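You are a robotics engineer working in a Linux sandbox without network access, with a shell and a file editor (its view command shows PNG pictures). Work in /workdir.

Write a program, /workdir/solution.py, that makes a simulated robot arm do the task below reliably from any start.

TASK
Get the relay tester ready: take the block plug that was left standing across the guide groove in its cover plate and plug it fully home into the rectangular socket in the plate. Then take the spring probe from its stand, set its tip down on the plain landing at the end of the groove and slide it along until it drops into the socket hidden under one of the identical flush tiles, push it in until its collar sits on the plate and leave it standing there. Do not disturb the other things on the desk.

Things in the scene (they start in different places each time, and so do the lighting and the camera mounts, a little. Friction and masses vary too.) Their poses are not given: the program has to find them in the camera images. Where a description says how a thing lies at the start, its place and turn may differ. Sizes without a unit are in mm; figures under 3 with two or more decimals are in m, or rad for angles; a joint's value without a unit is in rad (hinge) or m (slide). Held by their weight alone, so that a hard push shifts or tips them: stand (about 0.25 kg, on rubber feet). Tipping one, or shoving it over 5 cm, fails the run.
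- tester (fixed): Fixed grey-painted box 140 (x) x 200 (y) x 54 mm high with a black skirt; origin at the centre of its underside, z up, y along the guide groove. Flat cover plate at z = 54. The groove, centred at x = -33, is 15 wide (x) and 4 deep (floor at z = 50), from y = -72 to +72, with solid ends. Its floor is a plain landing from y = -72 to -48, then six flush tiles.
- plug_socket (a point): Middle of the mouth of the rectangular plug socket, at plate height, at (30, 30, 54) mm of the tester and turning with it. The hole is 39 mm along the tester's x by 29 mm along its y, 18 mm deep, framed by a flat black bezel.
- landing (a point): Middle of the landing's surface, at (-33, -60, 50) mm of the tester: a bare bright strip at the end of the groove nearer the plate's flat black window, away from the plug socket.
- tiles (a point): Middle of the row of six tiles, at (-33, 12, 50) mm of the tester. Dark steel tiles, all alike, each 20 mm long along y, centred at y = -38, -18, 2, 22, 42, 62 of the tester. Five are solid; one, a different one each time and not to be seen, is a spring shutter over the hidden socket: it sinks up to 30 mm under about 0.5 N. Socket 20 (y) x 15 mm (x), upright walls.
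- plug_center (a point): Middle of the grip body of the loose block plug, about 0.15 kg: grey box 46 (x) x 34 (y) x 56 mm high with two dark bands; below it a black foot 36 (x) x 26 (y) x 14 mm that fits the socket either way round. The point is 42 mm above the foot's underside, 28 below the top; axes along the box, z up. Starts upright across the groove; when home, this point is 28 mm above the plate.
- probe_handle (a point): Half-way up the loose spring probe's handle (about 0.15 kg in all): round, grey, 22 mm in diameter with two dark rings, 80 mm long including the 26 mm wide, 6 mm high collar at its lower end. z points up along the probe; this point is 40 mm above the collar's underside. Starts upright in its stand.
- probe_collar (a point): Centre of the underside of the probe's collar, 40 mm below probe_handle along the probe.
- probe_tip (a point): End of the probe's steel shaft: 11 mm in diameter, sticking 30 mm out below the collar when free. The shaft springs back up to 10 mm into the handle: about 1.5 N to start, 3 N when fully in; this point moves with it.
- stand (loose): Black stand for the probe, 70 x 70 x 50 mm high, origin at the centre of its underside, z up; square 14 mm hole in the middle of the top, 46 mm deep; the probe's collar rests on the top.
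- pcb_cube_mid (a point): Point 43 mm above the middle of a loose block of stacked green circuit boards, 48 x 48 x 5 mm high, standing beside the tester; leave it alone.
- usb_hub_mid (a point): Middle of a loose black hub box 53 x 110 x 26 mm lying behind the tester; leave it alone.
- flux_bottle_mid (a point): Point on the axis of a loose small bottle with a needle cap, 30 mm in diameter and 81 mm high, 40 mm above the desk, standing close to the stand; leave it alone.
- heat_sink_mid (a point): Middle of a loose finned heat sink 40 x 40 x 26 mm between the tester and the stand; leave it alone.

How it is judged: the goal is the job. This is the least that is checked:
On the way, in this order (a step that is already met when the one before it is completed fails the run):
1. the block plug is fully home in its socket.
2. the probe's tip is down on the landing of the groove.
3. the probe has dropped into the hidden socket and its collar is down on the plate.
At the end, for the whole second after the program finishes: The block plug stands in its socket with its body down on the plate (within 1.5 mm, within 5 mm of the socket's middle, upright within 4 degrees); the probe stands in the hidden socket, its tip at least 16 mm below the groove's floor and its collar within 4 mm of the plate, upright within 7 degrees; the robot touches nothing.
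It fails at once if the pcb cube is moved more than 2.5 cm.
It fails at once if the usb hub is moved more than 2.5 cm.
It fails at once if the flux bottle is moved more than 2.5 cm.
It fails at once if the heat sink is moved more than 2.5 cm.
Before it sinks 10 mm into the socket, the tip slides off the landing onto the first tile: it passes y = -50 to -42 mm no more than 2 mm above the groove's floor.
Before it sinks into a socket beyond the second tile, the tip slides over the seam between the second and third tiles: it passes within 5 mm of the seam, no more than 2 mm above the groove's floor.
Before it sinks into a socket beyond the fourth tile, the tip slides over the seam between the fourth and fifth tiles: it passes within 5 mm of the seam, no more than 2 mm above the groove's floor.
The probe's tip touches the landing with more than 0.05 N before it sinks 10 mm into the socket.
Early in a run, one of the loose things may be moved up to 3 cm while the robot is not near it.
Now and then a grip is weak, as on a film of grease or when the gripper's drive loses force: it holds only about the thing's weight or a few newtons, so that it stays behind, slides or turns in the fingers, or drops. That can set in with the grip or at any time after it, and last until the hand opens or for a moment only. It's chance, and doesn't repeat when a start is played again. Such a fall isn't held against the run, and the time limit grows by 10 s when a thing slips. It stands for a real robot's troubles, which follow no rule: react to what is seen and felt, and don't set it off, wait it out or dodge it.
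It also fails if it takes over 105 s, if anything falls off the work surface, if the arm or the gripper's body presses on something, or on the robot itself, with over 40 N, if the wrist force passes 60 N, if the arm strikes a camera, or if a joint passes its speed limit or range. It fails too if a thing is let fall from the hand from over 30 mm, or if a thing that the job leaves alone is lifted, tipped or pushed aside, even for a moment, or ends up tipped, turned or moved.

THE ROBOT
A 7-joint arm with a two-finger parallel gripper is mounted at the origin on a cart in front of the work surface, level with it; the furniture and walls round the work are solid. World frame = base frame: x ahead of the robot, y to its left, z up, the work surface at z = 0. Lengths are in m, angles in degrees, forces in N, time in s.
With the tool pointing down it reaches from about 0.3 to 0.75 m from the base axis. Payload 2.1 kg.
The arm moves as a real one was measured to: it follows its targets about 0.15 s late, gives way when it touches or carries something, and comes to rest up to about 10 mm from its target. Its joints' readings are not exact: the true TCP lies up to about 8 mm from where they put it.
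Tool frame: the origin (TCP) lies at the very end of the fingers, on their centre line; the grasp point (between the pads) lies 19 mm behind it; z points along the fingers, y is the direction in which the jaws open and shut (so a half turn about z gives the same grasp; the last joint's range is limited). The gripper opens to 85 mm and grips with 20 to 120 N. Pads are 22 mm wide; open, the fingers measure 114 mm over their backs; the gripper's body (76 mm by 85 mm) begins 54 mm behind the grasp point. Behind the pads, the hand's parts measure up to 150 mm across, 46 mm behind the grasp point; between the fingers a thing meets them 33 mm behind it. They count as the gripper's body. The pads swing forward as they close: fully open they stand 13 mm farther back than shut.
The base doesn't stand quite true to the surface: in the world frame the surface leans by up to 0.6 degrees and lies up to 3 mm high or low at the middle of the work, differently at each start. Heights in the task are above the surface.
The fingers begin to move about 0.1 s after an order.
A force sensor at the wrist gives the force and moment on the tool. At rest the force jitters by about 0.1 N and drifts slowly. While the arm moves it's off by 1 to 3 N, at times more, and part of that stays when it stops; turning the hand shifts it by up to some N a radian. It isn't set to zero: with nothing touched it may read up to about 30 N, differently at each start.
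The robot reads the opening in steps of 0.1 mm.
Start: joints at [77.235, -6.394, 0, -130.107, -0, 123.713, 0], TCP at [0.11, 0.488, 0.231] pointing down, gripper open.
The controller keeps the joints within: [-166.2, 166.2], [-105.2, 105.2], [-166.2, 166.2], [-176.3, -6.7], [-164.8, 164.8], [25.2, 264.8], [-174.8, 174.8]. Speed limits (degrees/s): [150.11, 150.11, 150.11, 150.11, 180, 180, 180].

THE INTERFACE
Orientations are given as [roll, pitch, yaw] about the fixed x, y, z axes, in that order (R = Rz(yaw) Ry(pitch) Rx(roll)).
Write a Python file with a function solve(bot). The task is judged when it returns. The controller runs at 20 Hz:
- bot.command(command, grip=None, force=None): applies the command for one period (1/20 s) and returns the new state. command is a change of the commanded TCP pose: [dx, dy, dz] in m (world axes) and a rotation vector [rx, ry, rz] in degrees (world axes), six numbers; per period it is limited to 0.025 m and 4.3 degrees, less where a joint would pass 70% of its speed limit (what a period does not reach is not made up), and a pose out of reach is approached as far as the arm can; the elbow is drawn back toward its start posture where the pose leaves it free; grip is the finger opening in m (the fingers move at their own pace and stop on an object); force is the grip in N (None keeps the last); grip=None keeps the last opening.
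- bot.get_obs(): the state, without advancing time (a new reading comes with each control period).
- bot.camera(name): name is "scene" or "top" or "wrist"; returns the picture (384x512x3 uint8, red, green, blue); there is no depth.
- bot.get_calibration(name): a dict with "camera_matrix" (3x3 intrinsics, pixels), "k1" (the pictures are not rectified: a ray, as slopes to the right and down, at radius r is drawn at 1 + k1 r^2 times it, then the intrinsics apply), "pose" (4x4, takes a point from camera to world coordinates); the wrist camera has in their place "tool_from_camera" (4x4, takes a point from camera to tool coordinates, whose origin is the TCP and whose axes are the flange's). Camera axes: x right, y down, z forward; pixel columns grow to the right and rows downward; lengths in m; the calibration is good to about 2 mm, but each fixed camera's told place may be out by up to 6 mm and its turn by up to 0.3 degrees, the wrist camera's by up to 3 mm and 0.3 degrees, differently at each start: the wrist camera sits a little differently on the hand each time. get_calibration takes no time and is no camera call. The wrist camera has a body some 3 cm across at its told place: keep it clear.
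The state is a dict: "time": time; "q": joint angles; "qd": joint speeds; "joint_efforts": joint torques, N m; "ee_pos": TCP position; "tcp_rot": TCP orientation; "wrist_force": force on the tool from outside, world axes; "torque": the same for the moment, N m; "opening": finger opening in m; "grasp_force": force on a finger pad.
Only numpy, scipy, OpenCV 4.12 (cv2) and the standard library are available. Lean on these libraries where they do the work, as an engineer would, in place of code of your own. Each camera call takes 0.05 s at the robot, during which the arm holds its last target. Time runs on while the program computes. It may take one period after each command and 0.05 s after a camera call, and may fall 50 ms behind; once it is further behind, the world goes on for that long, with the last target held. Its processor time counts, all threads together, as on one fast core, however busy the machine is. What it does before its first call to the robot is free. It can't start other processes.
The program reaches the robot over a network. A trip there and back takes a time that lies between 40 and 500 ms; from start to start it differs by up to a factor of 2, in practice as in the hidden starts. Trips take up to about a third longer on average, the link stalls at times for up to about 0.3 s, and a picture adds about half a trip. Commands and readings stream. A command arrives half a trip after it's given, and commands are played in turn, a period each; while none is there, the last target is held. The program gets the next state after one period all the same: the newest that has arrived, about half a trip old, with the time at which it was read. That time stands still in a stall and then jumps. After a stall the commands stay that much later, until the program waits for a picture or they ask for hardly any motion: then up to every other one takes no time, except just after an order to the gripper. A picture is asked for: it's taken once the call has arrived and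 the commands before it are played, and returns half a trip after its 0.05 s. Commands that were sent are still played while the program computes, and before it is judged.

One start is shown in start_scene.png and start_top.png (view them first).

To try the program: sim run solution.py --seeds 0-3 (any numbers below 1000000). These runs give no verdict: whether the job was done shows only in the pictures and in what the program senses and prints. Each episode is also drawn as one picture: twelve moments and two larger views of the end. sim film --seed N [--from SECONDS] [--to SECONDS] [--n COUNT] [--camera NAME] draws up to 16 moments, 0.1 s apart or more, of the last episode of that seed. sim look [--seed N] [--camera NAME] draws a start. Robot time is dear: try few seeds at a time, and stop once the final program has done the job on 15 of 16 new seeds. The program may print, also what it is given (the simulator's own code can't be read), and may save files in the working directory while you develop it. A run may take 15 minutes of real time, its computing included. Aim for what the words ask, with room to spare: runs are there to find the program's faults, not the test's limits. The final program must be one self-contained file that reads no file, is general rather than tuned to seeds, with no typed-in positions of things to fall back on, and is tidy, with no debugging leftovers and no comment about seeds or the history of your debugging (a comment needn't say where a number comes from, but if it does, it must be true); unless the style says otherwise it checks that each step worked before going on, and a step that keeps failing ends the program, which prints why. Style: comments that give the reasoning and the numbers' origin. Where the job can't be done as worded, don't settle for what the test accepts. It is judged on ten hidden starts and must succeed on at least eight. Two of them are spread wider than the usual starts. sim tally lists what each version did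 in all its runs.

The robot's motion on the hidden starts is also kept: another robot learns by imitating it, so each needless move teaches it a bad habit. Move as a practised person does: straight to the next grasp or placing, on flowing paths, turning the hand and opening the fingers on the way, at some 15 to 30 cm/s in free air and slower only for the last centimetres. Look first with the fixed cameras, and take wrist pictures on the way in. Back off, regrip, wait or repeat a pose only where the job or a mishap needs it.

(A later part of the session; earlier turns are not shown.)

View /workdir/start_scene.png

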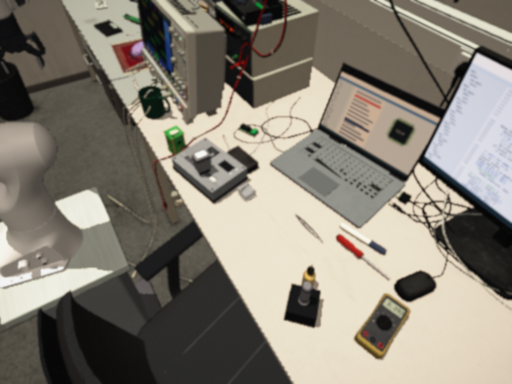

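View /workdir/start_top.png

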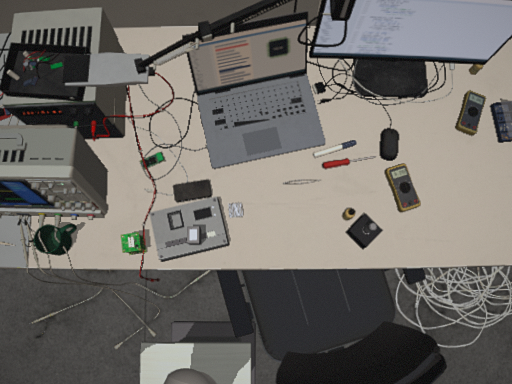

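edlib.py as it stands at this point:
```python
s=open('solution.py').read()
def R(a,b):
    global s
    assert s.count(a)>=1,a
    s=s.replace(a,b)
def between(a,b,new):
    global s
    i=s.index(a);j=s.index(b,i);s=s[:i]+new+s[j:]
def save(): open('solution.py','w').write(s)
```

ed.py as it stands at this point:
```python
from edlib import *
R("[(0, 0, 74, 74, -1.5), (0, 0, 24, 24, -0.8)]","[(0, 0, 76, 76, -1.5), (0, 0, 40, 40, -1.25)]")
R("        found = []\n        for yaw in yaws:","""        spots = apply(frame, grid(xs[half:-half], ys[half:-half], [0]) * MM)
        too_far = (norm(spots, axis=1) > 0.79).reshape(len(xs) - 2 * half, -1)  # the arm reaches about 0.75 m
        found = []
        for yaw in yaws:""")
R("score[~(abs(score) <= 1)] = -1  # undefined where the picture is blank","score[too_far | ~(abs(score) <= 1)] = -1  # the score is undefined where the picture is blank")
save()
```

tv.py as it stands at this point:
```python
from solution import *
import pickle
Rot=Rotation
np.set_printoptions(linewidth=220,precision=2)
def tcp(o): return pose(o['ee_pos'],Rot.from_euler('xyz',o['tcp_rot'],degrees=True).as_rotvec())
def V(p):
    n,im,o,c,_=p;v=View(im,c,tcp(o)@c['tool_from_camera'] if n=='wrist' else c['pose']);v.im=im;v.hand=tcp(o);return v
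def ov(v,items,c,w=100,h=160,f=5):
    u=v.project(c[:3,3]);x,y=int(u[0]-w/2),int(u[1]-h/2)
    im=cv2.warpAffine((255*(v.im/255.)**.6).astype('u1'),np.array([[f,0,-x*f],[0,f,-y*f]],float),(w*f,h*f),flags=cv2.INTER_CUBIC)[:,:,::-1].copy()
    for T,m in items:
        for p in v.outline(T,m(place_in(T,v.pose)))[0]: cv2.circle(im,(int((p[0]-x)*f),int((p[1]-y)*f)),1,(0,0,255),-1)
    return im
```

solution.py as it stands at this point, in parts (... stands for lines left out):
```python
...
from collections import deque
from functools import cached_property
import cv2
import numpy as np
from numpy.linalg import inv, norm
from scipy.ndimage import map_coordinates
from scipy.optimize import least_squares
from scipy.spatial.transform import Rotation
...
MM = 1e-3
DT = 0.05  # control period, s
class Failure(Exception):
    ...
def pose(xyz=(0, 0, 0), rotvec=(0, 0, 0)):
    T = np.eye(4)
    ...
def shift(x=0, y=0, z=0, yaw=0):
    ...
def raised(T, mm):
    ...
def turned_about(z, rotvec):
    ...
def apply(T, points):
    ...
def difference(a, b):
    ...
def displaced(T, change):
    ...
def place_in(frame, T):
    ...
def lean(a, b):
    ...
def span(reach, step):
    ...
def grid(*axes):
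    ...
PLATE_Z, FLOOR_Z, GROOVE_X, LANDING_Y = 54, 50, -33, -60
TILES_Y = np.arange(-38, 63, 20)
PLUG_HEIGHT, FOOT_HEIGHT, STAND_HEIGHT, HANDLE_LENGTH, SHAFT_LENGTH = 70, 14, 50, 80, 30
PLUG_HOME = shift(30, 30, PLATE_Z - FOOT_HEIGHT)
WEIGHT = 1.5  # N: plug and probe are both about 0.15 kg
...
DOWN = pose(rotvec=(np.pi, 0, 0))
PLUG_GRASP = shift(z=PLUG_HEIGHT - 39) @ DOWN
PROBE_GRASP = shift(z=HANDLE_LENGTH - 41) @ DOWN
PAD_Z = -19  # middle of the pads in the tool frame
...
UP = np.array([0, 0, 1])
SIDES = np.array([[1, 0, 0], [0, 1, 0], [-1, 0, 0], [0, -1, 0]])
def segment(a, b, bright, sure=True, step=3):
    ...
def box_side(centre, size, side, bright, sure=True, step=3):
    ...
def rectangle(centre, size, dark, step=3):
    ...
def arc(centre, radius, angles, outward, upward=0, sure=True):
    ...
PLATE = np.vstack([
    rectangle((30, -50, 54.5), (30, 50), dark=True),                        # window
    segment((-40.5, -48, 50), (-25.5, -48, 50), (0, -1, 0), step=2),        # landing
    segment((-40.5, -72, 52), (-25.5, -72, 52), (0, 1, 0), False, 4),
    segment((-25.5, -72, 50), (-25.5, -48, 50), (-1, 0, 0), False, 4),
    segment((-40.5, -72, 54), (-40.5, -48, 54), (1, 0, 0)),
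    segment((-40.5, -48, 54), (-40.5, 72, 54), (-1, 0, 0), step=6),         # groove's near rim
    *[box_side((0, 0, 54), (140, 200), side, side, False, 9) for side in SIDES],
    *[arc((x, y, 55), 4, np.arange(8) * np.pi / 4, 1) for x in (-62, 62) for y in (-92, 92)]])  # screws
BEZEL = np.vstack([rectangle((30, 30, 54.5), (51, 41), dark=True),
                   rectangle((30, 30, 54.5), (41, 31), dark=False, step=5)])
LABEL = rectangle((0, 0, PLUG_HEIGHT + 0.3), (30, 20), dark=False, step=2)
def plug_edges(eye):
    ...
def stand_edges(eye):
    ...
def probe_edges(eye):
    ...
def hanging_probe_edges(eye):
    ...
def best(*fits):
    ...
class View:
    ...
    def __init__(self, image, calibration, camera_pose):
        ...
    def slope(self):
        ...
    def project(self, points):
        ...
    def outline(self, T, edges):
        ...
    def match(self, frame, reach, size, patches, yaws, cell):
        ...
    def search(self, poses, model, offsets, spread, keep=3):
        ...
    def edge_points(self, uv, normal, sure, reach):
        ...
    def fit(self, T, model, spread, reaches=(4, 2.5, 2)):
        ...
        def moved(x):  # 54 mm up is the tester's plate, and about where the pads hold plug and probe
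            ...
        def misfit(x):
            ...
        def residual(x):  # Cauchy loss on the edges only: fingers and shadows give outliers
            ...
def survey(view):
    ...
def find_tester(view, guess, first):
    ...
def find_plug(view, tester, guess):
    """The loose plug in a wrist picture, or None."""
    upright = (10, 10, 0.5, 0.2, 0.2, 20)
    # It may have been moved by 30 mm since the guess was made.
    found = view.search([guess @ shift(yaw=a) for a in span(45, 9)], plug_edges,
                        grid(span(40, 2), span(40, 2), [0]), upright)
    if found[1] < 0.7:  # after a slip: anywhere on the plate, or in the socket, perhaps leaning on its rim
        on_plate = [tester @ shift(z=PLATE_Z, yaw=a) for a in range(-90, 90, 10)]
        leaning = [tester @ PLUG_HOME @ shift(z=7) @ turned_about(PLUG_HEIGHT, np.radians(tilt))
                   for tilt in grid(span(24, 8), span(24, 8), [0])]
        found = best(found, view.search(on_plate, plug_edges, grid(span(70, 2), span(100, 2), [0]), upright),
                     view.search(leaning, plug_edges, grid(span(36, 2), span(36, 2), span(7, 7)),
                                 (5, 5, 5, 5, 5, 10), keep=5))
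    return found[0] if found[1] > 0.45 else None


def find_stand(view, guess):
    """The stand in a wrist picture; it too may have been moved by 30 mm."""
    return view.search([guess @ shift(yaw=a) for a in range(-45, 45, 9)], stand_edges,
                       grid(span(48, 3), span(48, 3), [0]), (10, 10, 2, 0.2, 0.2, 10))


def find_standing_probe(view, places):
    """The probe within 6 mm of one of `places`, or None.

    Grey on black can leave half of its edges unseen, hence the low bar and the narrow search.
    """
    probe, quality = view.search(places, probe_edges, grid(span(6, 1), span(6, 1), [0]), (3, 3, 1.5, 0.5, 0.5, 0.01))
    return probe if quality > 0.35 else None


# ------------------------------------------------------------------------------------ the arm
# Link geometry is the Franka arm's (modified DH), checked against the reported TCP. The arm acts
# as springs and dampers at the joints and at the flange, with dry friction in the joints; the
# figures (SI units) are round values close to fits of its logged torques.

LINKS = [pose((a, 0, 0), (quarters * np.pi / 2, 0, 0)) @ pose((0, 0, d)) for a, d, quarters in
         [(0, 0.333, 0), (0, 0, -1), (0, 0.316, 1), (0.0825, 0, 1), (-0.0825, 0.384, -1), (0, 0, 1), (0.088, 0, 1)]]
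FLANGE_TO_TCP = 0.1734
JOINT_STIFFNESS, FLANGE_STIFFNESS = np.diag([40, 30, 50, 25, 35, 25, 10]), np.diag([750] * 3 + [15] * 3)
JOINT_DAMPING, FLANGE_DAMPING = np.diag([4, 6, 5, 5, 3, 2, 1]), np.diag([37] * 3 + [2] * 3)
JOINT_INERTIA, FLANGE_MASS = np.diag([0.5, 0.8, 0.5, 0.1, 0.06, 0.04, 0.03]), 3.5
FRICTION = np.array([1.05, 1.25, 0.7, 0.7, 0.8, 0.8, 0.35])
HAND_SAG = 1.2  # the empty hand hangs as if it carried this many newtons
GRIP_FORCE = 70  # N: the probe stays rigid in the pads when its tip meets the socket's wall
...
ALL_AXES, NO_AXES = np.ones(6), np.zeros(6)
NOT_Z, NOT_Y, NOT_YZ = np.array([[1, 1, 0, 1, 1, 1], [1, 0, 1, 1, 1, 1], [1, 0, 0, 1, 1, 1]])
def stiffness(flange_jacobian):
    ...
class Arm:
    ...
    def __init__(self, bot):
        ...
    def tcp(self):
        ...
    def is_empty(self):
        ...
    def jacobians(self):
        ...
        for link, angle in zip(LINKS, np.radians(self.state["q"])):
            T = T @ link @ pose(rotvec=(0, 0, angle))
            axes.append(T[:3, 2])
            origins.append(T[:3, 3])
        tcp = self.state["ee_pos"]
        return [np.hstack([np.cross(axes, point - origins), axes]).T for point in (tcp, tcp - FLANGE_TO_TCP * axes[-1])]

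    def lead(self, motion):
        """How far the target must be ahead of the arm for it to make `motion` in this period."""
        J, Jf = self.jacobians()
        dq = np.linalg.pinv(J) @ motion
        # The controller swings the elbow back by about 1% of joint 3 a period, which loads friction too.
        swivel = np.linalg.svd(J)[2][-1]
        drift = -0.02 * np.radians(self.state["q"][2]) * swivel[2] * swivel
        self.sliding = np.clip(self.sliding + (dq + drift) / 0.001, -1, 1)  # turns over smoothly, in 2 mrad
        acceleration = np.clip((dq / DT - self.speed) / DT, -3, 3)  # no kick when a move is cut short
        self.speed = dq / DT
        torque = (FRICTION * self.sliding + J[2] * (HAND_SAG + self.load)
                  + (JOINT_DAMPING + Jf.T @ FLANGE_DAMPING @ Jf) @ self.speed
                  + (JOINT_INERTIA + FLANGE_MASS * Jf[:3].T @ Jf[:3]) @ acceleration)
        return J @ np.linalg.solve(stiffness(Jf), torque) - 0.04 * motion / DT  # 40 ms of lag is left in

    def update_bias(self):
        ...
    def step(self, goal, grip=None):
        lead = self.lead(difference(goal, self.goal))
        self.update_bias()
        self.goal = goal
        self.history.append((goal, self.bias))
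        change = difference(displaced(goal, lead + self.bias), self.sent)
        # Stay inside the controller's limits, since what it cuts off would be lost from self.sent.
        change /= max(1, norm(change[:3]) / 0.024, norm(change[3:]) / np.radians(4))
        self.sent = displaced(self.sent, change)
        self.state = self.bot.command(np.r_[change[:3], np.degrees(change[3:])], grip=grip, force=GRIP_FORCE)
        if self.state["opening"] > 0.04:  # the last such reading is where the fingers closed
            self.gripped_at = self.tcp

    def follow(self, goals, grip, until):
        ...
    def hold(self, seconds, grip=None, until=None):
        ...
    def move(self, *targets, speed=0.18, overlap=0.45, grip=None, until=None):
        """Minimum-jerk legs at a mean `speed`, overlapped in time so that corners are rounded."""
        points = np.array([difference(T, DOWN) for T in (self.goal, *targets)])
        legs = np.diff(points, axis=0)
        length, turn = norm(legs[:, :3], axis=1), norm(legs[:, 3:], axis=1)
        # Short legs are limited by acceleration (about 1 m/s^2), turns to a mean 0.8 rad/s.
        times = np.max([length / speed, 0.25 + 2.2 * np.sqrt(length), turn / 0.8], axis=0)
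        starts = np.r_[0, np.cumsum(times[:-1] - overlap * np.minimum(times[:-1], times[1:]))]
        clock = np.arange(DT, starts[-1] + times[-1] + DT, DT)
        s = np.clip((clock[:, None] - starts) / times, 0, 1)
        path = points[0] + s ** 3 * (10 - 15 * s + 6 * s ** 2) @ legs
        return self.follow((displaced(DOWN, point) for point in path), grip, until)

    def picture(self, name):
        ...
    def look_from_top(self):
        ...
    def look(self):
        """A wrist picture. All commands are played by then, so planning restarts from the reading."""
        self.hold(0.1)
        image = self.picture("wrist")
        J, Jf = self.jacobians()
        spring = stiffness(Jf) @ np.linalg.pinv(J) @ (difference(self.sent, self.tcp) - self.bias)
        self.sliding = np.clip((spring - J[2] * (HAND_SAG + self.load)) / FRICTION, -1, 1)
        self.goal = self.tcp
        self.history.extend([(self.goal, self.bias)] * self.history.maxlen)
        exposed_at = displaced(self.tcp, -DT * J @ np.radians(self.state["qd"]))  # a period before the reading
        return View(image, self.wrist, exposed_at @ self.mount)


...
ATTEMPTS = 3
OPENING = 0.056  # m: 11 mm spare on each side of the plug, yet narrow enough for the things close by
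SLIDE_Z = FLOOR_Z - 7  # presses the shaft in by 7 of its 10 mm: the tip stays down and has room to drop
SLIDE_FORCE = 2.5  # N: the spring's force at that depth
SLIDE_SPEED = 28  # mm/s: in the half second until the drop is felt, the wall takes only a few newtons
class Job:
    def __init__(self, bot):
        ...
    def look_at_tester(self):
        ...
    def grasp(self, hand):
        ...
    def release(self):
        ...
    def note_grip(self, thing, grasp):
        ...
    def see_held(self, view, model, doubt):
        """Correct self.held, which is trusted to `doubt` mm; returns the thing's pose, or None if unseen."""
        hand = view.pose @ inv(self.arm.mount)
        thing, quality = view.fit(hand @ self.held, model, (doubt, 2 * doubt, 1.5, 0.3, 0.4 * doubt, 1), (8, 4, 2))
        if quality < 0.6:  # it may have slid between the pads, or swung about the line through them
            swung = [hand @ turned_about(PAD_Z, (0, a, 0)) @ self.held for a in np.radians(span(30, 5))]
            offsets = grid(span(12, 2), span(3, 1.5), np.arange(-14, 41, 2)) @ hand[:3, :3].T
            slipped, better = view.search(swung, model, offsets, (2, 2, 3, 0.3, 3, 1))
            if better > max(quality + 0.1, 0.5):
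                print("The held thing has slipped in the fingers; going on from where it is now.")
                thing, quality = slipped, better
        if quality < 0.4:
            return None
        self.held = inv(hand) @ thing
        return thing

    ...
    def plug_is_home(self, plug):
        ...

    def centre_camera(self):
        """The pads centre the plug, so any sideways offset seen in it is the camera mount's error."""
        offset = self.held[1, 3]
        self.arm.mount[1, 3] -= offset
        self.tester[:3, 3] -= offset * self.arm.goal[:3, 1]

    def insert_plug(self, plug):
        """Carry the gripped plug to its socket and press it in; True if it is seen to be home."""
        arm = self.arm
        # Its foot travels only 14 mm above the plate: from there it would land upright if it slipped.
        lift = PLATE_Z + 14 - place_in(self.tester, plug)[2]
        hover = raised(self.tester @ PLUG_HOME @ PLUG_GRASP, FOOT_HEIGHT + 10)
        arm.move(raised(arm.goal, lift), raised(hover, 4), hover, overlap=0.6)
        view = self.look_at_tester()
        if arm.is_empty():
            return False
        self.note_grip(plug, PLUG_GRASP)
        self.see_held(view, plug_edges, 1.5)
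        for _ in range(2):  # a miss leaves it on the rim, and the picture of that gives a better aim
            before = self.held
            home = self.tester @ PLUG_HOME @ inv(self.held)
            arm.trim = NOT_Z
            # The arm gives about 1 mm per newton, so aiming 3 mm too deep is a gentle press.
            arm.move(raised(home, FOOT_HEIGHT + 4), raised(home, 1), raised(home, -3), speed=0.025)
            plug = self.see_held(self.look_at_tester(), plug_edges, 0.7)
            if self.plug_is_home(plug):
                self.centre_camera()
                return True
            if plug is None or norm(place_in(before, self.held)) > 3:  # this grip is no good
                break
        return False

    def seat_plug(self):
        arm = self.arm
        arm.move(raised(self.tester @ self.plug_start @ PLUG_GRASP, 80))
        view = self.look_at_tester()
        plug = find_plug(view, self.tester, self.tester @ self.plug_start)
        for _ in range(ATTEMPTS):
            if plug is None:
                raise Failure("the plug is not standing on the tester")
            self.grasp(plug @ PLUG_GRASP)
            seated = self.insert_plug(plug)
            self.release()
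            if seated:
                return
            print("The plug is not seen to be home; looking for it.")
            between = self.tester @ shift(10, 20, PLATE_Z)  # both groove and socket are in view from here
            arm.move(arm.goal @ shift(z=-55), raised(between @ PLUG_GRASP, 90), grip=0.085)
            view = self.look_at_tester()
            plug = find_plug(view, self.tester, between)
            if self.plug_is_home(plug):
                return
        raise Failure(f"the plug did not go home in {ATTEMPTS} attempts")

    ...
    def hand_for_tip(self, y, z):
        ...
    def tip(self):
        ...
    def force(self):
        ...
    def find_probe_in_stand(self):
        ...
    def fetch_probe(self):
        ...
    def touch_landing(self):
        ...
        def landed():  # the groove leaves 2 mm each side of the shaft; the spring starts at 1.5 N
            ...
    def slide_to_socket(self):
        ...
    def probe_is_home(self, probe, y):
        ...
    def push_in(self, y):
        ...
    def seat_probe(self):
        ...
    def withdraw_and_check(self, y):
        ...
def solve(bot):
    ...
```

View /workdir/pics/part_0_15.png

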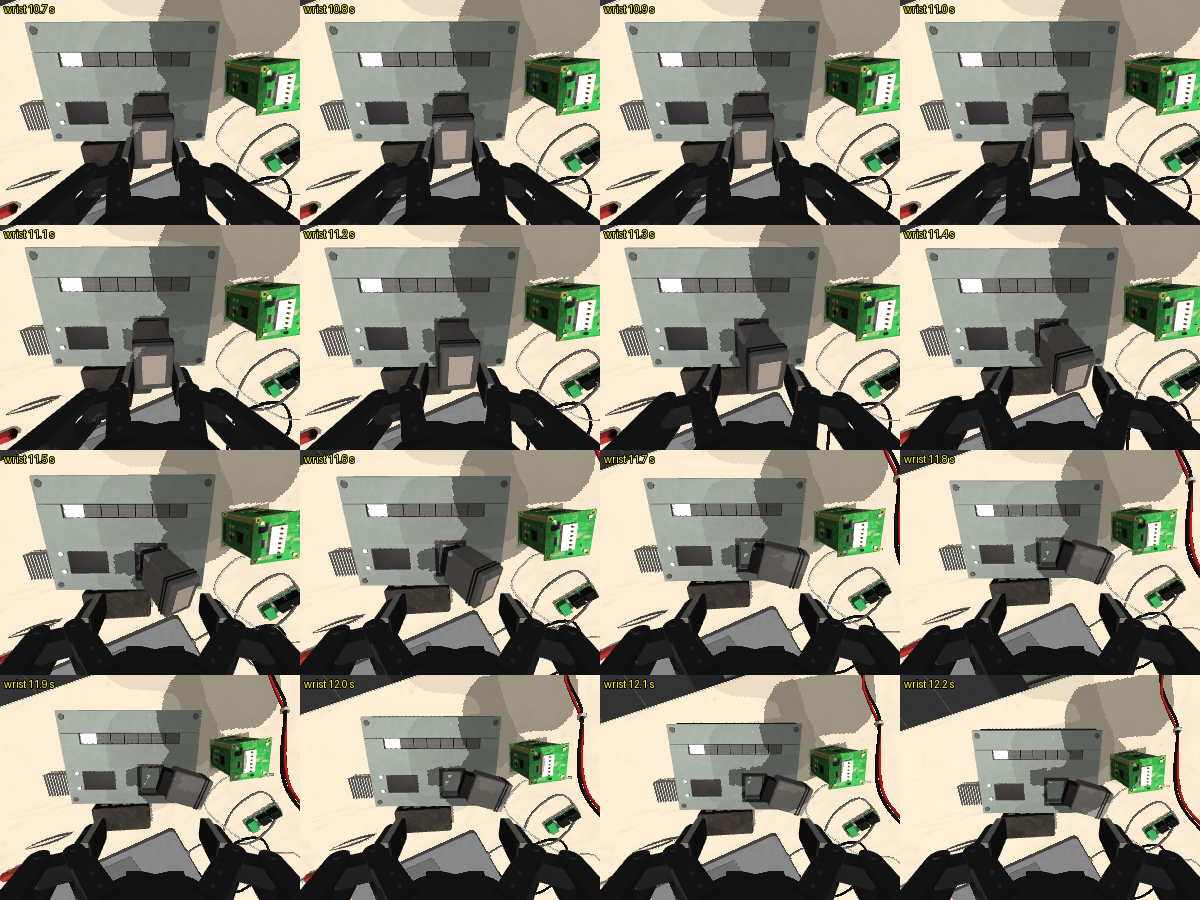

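```bash
cd /workdir; cat > ed.py <<'E'
from edlib import *
between("    if found[1] < 0.7:  # after a slip","def find_stand",'''    if found[1] < 0.7:  # after a slip it can stand anywhere on the plate
        on_plate = [tester @ shift(z=PLATE_Z, yaw=a) for a in range(-90, 90, 10)]
        found = best(found, view.search(on_plate, plug_edges, grid(span(70, 2), span(100, 2), [0]), upright))
    if found[1] < 0.7:  # or be in the socket, perhaps leaning on its rim
        leaning = [tester @ PLUG_HOME @ shift(z=7) @ turned_about(PLUG_HEIGHT, np.radians(tilt))
                   for tilt in grid(span(24, 8), span(24, 8), [0])]
        plug, quality = view.search(leaning, plug_edges, grid(span(36, 2), span(36, 2), span(7, 7)),
                                    (5, 5, 5, 5, 5, 10), keep=5)
        if quality > 0.7:  # a high bar: with this much freedom the empty socket can score 0.6
            return plug
    return found[0] if found[1] > 0.5 else None


''')
R('''    def lead(self, motion):
        """How far the target must be ahead of the arm for it to make `motion` in this period."""
        J, Jf = self.jacobians()
''','''    def lead(self, motion, J, Jf):
        """How far the target must be ahead of the arm for it to make `motion` in this period."""
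''')
R("        lead = self.lead(difference(goal, self.goal))","        J, Jf = self.jacobians()\n        lead = self.lead(difference(goal, self.goal), J, Jf)")
R("        change /= max(1, norm(change[:3]) / 0.024, norm(change[3:]) / np.radians(4))","""        joint_speed = np.degrees(abs(np.linalg.pinv(J) @ change).max()) / DT
        change /= max(1, norm(change[:3]) / 0.024, norm(change[3:]) / np.radians(4), joint_speed / 90)""")
R("        length, turn = norm(legs[:, :3], axis=1), norm(legs[:, 3:], axis=1)\n","""        length = norm(legs[:, :3], axis=1) + 0.3 * norm(legs[:, 3:5], axis=1)  # a tilt swings the wrist, 0.3 m up
        turn = abs(legs[:, 5])
""")
between("    def insert_plug(","    def seat_plug",'''    def regrip_plug(self):
        """Renew a weak grip. On the rim the plug would topple, so the fingers open only enough to cage it."""
        print("The grip on the plug is weak; gripping again.")
        self.arm.trim = NO_AXES
        self.arm.hold(0.25, grip=0.042)
        self.arm.hold(0.35, grip=0.0)

    def insert_plug(self, plug):
        """Carry the gripped plug to its socket and press it in; True if it is seen to be home."""
        arm = self.arm
        # Its foot travels only 14 mm above the plate: from there it would land upright if it slipped.
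        lift = PLATE_Z + 14 - place_in(self.tester, plug)[2]
        hover = raised(self.tester @ PLUG_HOME @ PLUG_GRASP, FOOT_HEIGHT + 10)
        arm.move(raised(arm.goal, lift), raised(hover, 4), hover, overlap=0.6)
        self.note_grip(plug, PLUG_GRASP)
        doubt = 1.5
        for _ in range(2 * ATTEMPTS + 1):  # an attempt takes two looks: to aim, and to check
            view, before = self.look_at_tester(), self.held
            plug = None if arm.is_empty() else self.see_held(view, plug_edges, doubt)
            if plug is None:
                return False
            if self.plug_is_home(plug):
                self.centre_camera()
                return True
            height = place_in(self.tester @ PLUG_HOME, plug)[2]
            home = self.tester @ PLUG_HOME @ inv(self.held)
            hanging = height > FOOT_HEIGHT + 3
            entered = height < FOOT_HEIGHT - 3 and lean(self.tester, plug) < 4
            if hanging or entered:
                arm.trim, doubt = NOT_Z, 0.7
                # The arm gives about 1 mm per newton, so aiming 3 mm too deep is a gentle press.
                arm.move(raised(home, min(height, FOOT_HEIGHT + 4)), raised(home, 1), raised(home, -3), speed=0.025)
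            else:  # it rests on the plate or the rim: lift it clear and aim again
                if norm(place_in(before, self.held)) > 5:
                    self.regrip_plug()
                arm.trim, doubt = ALL_AXES, 1.5
                arm.move(raised(arm.goal, FOOT_HEIGHT + 10 - height), raised(home, FOOT_HEIGHT + 10))
        return False

''')
R("""            view = self.look_at_tester()
            plug = find_plug(view, self.tester, between)""","""            view = self.look_at_tester()
            plug = find_plug(view, self.tester, between)""")
R("The held thing has slipped in the fingers; going on from where it is now.","The held thing has slipped in the fingers.")
save()
E
python3 ed.py
cat > f3.py <<'E'

S={'n':0,'t':0}
def FAULT(a,grip,L):   # plug is left standing altogether
    S['t']+=1
    if grip==0.0:
        S['n']+=1;S['t']=0
        if S['n']==1: return .056
    if S['n']==1 and S['t']==29: return 0.0
    return grip
E
cat solution.py logtail.py f1.py > dev.py; sim run dev.py --seeds 15,19;cat solution.py logtail.py f3.py > dev.py; sim run dev.py --seeds 20
```

```text
seed 15: ran (32.37 s, 1.53 s of it while the program computed)
  peaks (forces smoothed over 0.04 s; joint_speed as a share of its limit): {'wrist_N': 4.59, 'joint_speed': 0.29}
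  printed:
    The held thing has slipped in the fingers.
    8.5 held [-15.3  -3.3 -14.1  -0.    2.1   0. ] [17.  22.  53.9 -0.2  1.8 -0.1]
    The grip on the plug is weak; gripping again.
    10.7 held [-1.3 -0.2  0.4 -0.  -0.   0.2] [27.4 29.3 64.2 -0.1  0.2  0.3]
    12.5 held [-0.  -0.   0.  -0.   0.1 -0. ] [30.4 29.8 40.5 -0.  -0.  -0. ]
    The probe has slipped out of the fingers; going back to the stand.
    25.3 held [-1.6  0.  -0.6  0.   0.4 -0. ] [-35.9 -57.   92.4   0.1   0.4  -0. ]
    landed True [-32.5 -59.9  49. ]
    tile -38 [-34.  -38.9  42. ]
    29.2 held [-0.2  0.   0.3  0.   0.1  0. ] [-31.4 -38.2  54.1   0.   -0.1  -0.1]
    home True [-31.4 -38.2  54.1   0.   -0.1  -0. ]
    home True [-31.6 -37.7  53.6   0.    0.    0. ]
    Done: the plug and the probe are both home.
    d/r_163031.pkl 0.86 0.80 0.84 0.79 0.82 0.86 0.90 0.50 0.90 0.54 0.53 0.47 0.79 0.69
seed 19: ran (40.63 s, 1.62 s of it while the program computed)
  peaks (forces smoothed over 0.04 s; joint_speed as a share of its limit): {'wrist_N': 13.82, 'joint_speed': 0.26}
  printed:
    The held thing has slipped in the fingers.
    8.2 held [-13.1  -2.  -13.6  -0.    3.2  -0.2] [19.4 24.2 54.6 -0.1  2.8 -0.1]
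    The grip on the plug is weak; gripping again.
    10.6 held [-2.4 -0.5 -0.2 -0.  -0.7  0.2] [27.3 29.3 63.2 -0.3 -0.6  0.2]
    12.5 held [ 0.7  0.   2.5 -0.   0.1 -0.2] [33.  28.  53.8 -0.1 -0.2 -0.4]
    13.9 held [-0.3 -0.   0.1 -0.   0.1 -0. ] [30.3 30.6 63.3 -0.   0.2 -0.1]
    15.8 held [-0.2 -0.   0.1 -0.   0.1 -0. ] [29.9 29.6 40.3 -0.1  0.1 -0.2]
    The probe has slipped out of the fingers; going back to the stand.
    30.5 held [-0.8 -0.1 -0.9 -0.   0.4  0. ] [-35.  -57.4  93.1   0.2   0.5   0. ]
    landed True [-32.7 -60.1  48.6]
    tile 42 [-33.9  40.4  42.5]
    37.3 held [-0.2 -0.   0.3 -0.   0.1 -0. ] [-30.5  41.6  54.8  -0.2  -0.3  -0. ]
    home True [-30.6  41.6  54.8  -0.2  -0.3  -0. ]
    home True [-30.7  41.5  53.8  -0.    0.1  -0. ]
    Done: the plug and the probe are both home.
    d/r_304703.pkl 0.81 0.92 0.86 0.87 0.83 0.83 0.78 0.85 0.86 0.85 0.86 0.84 0.50 0.60 0.82 0.80
seed 15 drawn, picture: /workdir/pics/film_24_15.png
seed 19 drawn, picture: /workdir/pics/film_24_19.png
2 run
seed 20: ran (31.51 s, 1.4 s of it while the program computed)
  peaks (forces smoothed over 0.04 s; joint_speed as a share of its limit): {'wrist_N': 6.9, 'joint_speed': 0.42}
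  printed:
    The plug is not seen to be home; looking for it.
    13.5 held [ 1.3 -0.6 -0.  -0.  -0.1 -0.2] [30.5 26.9 64.9  0.2 -0.2 -0.1]
    15.2 held [-0.3 -0.   0.3  0.   0.   0.1] [30.  29.5 40.3  0.  -0.1  0.1]
    21.9 held [-0.2  0.1 -0.2  0.1  0.2 -0. ] [-34.4 -58.   94.   -0.1   0.3   0.2]
    landed True [-32.5 -59.4  47.6]
    tile 42 [-33.7  40.4  42.5]
    28.4 held [-0.1 -0.   0.1  0.   0.   0. ] [-31.   41.1  54.6  -0.3  -0.2   0.1]
    home True [-31.   41.1  54.6  -0.3  -0.2   0.1]
    home True [-30.8  41.3  53.5   0.    0.    0. ]
    Done: the plug and the probe are both home.
    d/r_811756.pkl 0.79 0.77 0.71 0.73 0.76 0.83 0.75 0.91 0.85 0.46 0.54 0.77 0.68
seed 20 drawn, picture: /workdir/pics/film_25_20.png
1 run
```

```bash
cd /workdir; cat > ed.py <<'E'
from edlib import *
between("# Link geometry is","LINKS =","""# Link geometry is the Franka arm's (modified DH), checked against the reported TCP. The arm acts
# as springs and dampers at the joints and at the flange, with dry friction in the joints. The gains
# are those commonly used for this arm's impedance control, and roughly match its logged torques;
# friction, inertia and sag are rough values guided by fits to the same logs. Units are SI.

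""")
save()
E
python3 ed.py
cat > f4.py <<'E'

_f=Job.force;S={'n':0}
def force(self):
    f=_f(self)
    if self.tip()[1]>-20 and S['n']<3: S['n']+=1;return f-[0,0,2.5]
    return f
Job.force=force
E
cat solution.py logtail.py f4.py > dev.py; sim run dev.py --seeds 4 | tee o.txt; cat > t13.py <<'E'
from tv import *
import sys
L,PP=pickle.load(open(sys.argv[1],'rb'));t=np.array([l[0]['time'] for l in L]);p=np.array([l[0]['ee_pos'] for l in L])
k=np.r_[True,np.diff(t)>0];t=t[k];p=p[k];v=norm(np.gradient(p,t,axis=0),axis=1)
im=np.full((500,1400,3),255,'u1')
for y in range(0,5): cv2.line(im,(0,480-y*100),(1400,480-y*100),(220,220,220))
for a,c in((v*1000,(0,0,255)),(p[:,2]*2000,(255,0,0))): cv2.polylines(im,[np.c_[t*35,480-a].astype('i4')],False,c)
cv2.imwrite('m.png',im)
E
python3 t13.py $(grep -o 'd/r_[0-9]*.pkl' o.txt)
```

View /workdir/m.png

```text
seed 4: ran (37.61 s, 1.43 s of it while the program computed)
  peaks (forces smoothed over 0.04 s; joint_speed as a share of its limit): {'wrist_N': 24.35, 'joint_speed': 0.23}
  printed:
    7.9 held [ 0.3 -0.8  0.2 -0.  -0.2  0.3] [31.1 24.5 65.1 -0.2 -0.3  0.5]
    9.9 held [-0.4 -0.   0.3 -0.   0.1  0.1] [30.5 29.3 40.3 -0.  -0.  -0. ]
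    19.4 held [-0.4 -0.2 -0.5 -0.1  0.6  0. ] [-35.1 -57.2  93.1   0.1   0.7   0. ]
    landed True [-33.2 -59.7  47.5]
    tile -18 [-32.5 -18.1  43. ]
    The held thing has slipped in the fingers.
    24.2 held [-0.8  0.1 -0.  -0.   0.9  0. ] [-30.1 -18.9  69.5  -0.3   0.6  -0.1]
    home False [-30.1 -19.   69.5  -0.3   0.6  -0.1]
    The probe has not gone in; starting again from the landing.
    26.3 held [ 1.  -0.  -0.8 -0.  -0.5 -0. ] [-33.1 -58.4  92.4  -0.1  -0.4  -0.2]
    landed True [-33.9 -60.4  48.3]
    tile 62 [-34.4  61.8  42.1]
    34.2 held [-0.2 -0.   0.3 -0.   0.   0. ] [-30.4  60.7  53.8  -0.   -0.3  -0.1]
    home True [-30.4  60.7  53.8  -0.   -0.3  -0.1]
    home True [-30.7  60.5  54.    0.    0.1   0. ]
    Done: the plug and the probe are both home.
    d/r_850918.pkl 0.82 0.90 0.89 0.79 0.86 0.76 0.54 0.58 0.69 0.52 0.68 0.86 0.78
seed 4 drawn, picture: /workdir/pics/film_26_4.png
1 run
```

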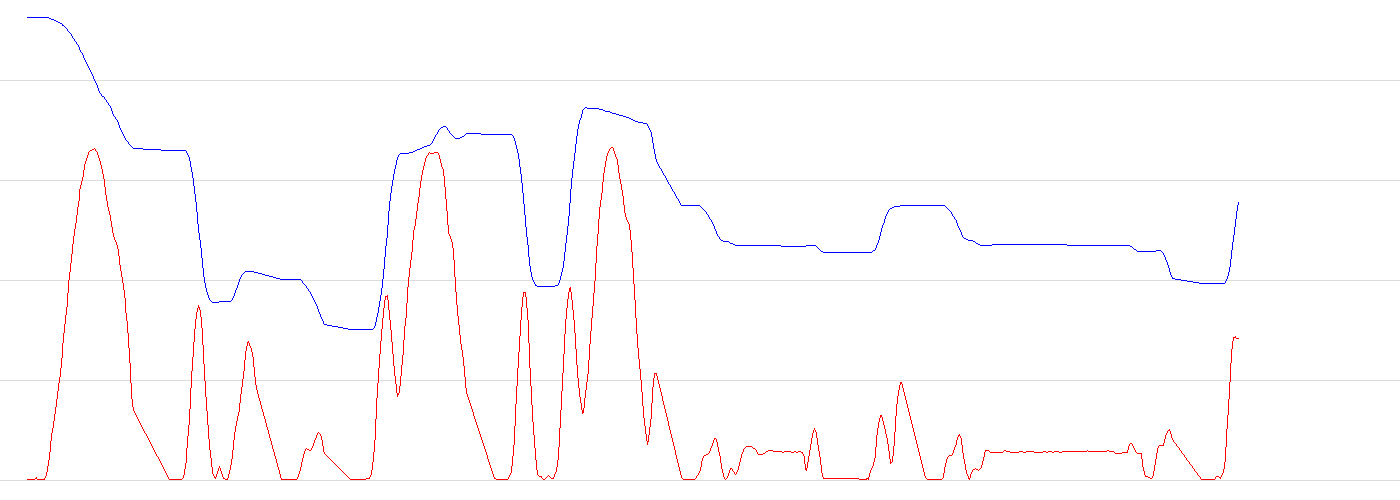

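```bash
cd /workdir; cat > ed.py <<'E'
from edlib import *
R('''        """Minimum-jerk legs at a mean `speed`, overlapped in time so that corners are rounded."""''','''        """Minimum-jerk legs at a mean `speed`, which round each corner by overlapping in time.

        `overlap` is a share of the shorter leg: one for all corners, or one for each.
        """''')
R("overlap * np.minimum","np.array(overlap) * np.minimum")
R("hover, overlap=0.4, until","hover, overlap=(0.4, 0.7), until")
R("""                # The arm gives about 1 mm per newton, so aiming 3 mm too deep is a gentle press.
                arm.move(raised(home, min(height, FOOT_HEIGHT + 4)), raised(home, 1), raised(home, -3), speed=0.025)""",
"""                # Lined up 5 mm above the mouth. The arm gives about 1 mm per newton, so aiming 3 mm
                # too deep is a gentle press.
                arm.move(raised(home, min(height, FOOT_HEIGHT + 5)), raised(home, 1), raised(home, -3),
                         speed=0.025, overlap=(0.3, 0.5))""")
R("self.hand_for_tip(LANDING_Y, SLIDE_Z), speed=0.025)","self.hand_for_tip(LANDING_Y, SLIDE_Z), speed=0.025, overlap=0.35)")
R("""                print("The held thing has slipped in the fingers.")\n""","")
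R("""        self.held = inv(hand) @ thing
""","""        if norm(place_in(hand @ self.held, thing)) > SLIP:
            print("The held thing has slipped in the fingers.")
        self.held = inv(hand) @ thing
""")
R("norm(place_in(before, self.held)) > 5","norm(place_in(before, self.held)) > SLIP")
R("ATTEMPTS = 3\n","ATTEMPTS = 3\nSLIP = 6  # mm: more than the camera mount and the joints' play can explain\n")
R("""                self.centre_camera()
                return True
            height""","""                self.centre_camera()
                return True
            height""")
R("""            if hanging or entered:
""","""            if hanging or entered:
""")
R("""                if norm(place_in(before, self.held)) > SLIP:
                    self.regrip_plug()
""","""                if norm(place_in(before, self.held)) > SLIP:
                    self.regrip_plug()
                else:
                    print("The plug has missed the socket; aiming again.")
""")
save()
E
python3 ed.py; awk 'length>120' solution.py; sim run solution.py --seeds 200-207 | grep -v drawn
```

```text
seed 200: ran (27.75 s, 1.12 s of it while the program computed)
  peaks (forces smoothed over 0.04 s; joint_speed as a share of its limit): {'wrist_N': 6.2, 'joint_speed': 0.22}
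  printed:
    Done: the plug and the probe are both home.
seed 201: ran (26.37 s, 1.14 s of it while the program computed)
  peaks (forces smoothed over 0.04 s; joint_speed as a share of its limit): {'wrist_N': 6.1, 'joint_speed': 0.3}
  printed:
    Done: the plug and the probe are both home.
seed 202: ran (26.03 s, 1.15 s of it while the program computed)
  peaks (forces smoothed over 0.04 s; joint_speed as a share of its limit): {'wrist_N': 5.51, 'joint_speed': 0.29}
  printed:
    Done: the plug and the probe are both home.
seed 203: ran (25.88 s, 1.12 s of it while the program computed)
  peaks (forces smoothed over 0.04 s; joint_speed as a share of its limit): {'wrist_N': 7.0, 'joint_speed': 0.37}
  printed:
    Done: the plug and the probe are both home.
seed 204: ran (24.74 s, 1.12 s of it while the program computed)
  peaks (forces smoothed over 0.04 s; joint_speed as a share of its limit): {'wrist_N': 5.53, 'joint_speed': 0.4}
  printed:
    Done: the plug and the probe are both home.
seed 205: ran (29.12 s, 1.11 s of it while the program computed)
  peaks (forces smoothed over 0.04 s; joint_speed as a share of its limit): {'wrist_N': 6.68, 'joint_speed': 0.25}
  printed:
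    Done: the plug and the probe are both home.
seed 206: ran (25.18 s, 1.16 s of it while the program computed)
  peaks (forces smoothed over 0.04 s; joint_speed as a share of its limit): {'wrist_N': 6.11, 'joint_speed': 0.38}
  printed:
    Done: the plug and the probe are both home.
seed 207: ran (26.85 s, 1.1 s of it while the program computed)
  peaks (forces smoothed over 0.04 s; joint_speed as a share of its limit): {'wrist_N': 5.56, 'joint_speed': 0.27}
  printed:
    Done: the plug and the probe are both home.
8 run
```

```bash
cd /workdir; sim run solution.py --seeds 208-215 | grep -v drawn; sim tally | tail -9; python3 -c "
import cv2,glob,numpy as np
o=[cv2.imread(sorted(glob.glob(f'pics/film_*_{s}.png'))[-1])[675:1125,:600][60:360,100:500] for s in range(200,216)]
cv2.imwrite('m.png',(255*(np.vstack([np.hstack(o[i:i+4]) for i in range(0,16,4)])/255.)**.75).astype('u1'))"
```

View /workdir/m.png

```text
seed 208: ran (33.2 s, 1.5 s of it while the program computed)
  peaks (forces smoothed over 0.04 s; joint_speed as a share of its limit): {'wrist_N': 8.47, 'joint_speed': 0.28}
  printed:
    The held thing has slipped in the fingers.
    The grip on the plug is weak; gripping again.
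    The probe has slipped out of the fingers; going back to the stand.
    Done: the plug and the probe are both home.
seed 209: ran (25.35 s, 1.14 s of it while the program computed)
  peaks (forces smoothed over 0.04 s; joint_speed as a share of its limit): {'wrist_N': 5.87, 'joint_speed': 0.28}
  printed:
    Done: the plug and the probe are both home.
seed 210: ran (24.72 s, 1.11 s of it while the program computed)
  peaks (forces smoothed over 0.04 s; joint_speed as a share of its limit): {'wrist_N': 5.7, 'joint_speed': 0.38}
  printed:
    Done: the plug and the probe are both home.
seed 211: ran (31.7 s, 1.26 s of it while the program computed)
  peaks (forces smoothed over 0.04 s; joint_speed as a share of its limit): {'wrist_N': 6.97, 'joint_speed': 0.26}
  printed:
    The probe has slipped out of the fingers; going back to the stand.
    Done: the plug and the probe are both home.
seed 212: ran (24.54 s, 1.05 s of it while the program computed)
  peaks (forces smoothed over 0.04 s; joint_speed as a share of its limit): {'wrist_N': 6.19, 'joint_speed': 0.29}
  printed:
    Done: the plug and the probe are both home.
seed 213: ran (29.12 s, 1.24 s of it while the program computed)
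  peaks (forces smoothed over 0.04 s; joint_speed as a share of its limit): {'wrist_N': 12.87, 'joint_speed': 0.29}
  printed:
    The probe has not gone in; starting again from the landing.
    Done: the plug and the probe are both home.
seed 214: ran (26.37 s, 1.12 s of it while the program computed)
  peaks (forces smoothed over 0.04 s; joint_speed as a share of its limit): {'wrist_N': 5.75, 'joint_speed': 0.26}
  printed:
    Done: the plug and the probe are both home.
seed 215: ran (29.15 s, 1.17 s of it while the program computed)
  peaks (forces smoothed over 0.04 s; joint_speed as a share of its limit): {'wrist_N': 12.22, 'joint_speed': 0.25}
  printed:
    Done: the plug and the probe are both home.
8 run
version 5, dev.py: 1 runs, on seeds 7; peak wrist force 9 N, highest fall 0 mm, largest shift of a thing to be left alone 0 mm
version 6, dev.py: 4 runs, on seeds 5-6,8-9; peak wrist force 18 N, highest fall 0 mm, largest shift of a thing to be left alone 0 mm
version 7, dev.py: 8 runs, on seeds 10-17; peak wrist force 9 N, highest fall 0 mm, largest shift of a thing to be left alone 0 mm
version 8, dev.py: 1 runs, on seeds 15; peak wrist force 16 N, highest fall 0 mm, largest shift of a thing to be left alone 0 mm
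version 9, dev.py: 1 runs, on seeds 18; peak wrist force 10 N, highest fall 18 mm, largest shift of a thing to be left alone 0 mm
version 10, dev.py: 2 runs, on seeds 15,19; peak wrist force 14 N, highest fall 0 mm, largest shift of a thing to be left alone 0 mm
version 11, dev.py: 1 runs, on seeds 20; peak wrist force 7 N, highest fall 0 mm, largest shift of a thing to be left alone 0 mm
version 12, dev.py: 1 runs, on seeds 4; peak wrist force 24 N, highest fall 0 mm, largest shift of a thing to be left alone 0 mm
version 13, solution.py as it stands: 16 runs, on seeds 200-215; peak wrist force 13 N, highest fall 0 mm, largest shift of a thing to be left alone 0 mm
```

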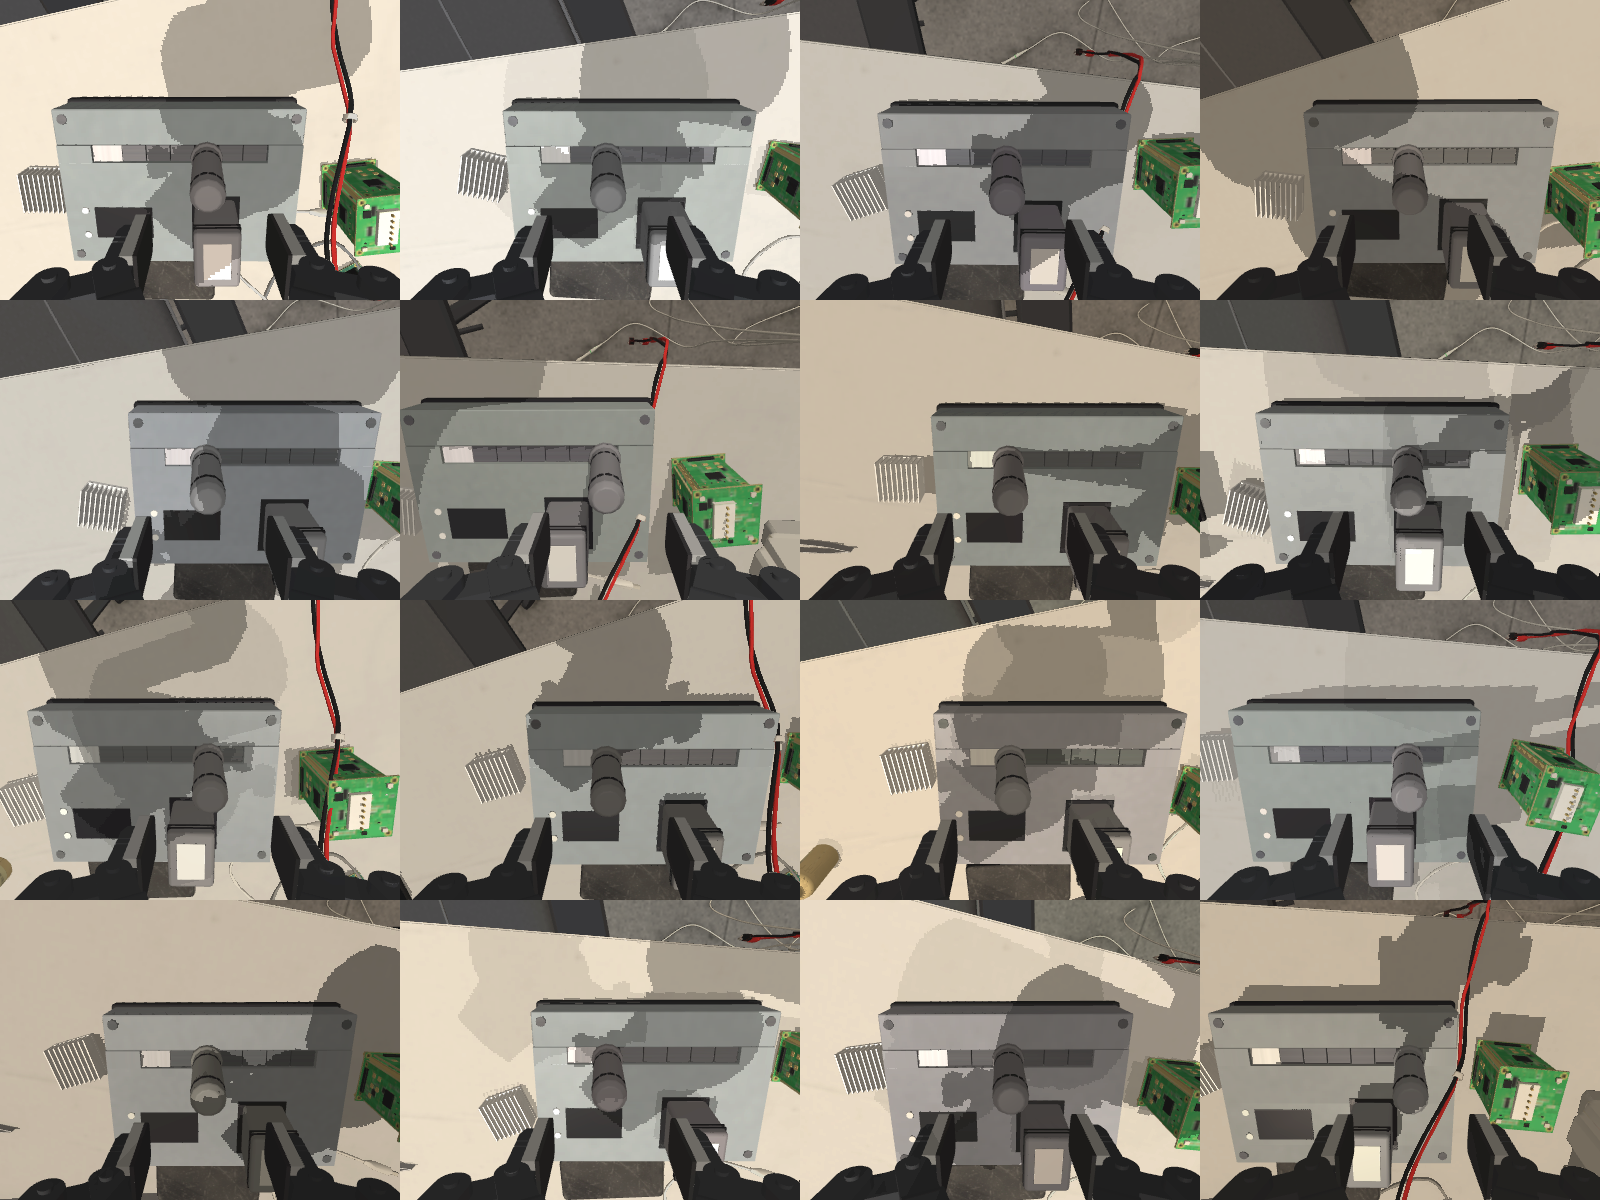

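```bash
cd /workdir; sim film --seed 213 --from 17.5 --to 26.5 --n 16 --camera wrist
```

```text
picture: /workdir/pics/part_1_213.png
```

View /workdir/pics/part_1_213.png

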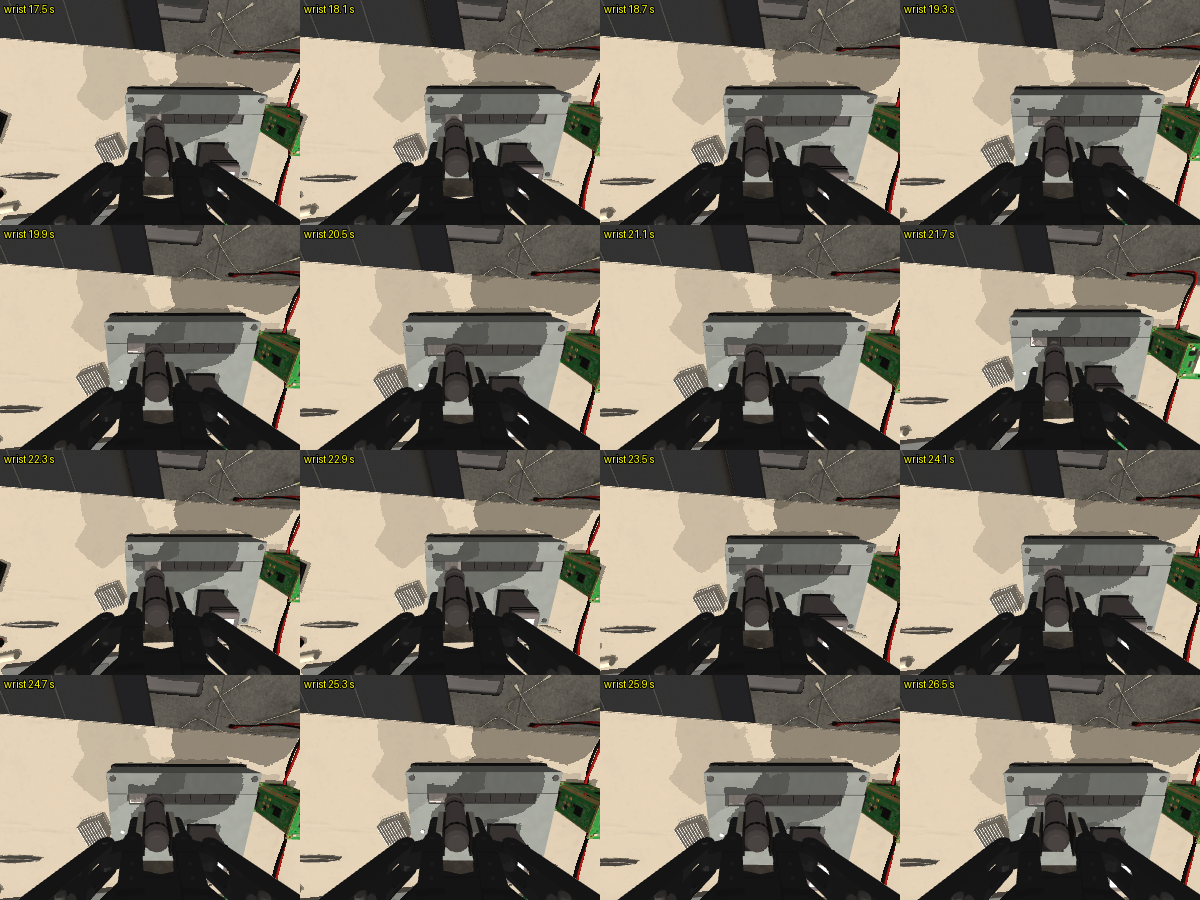

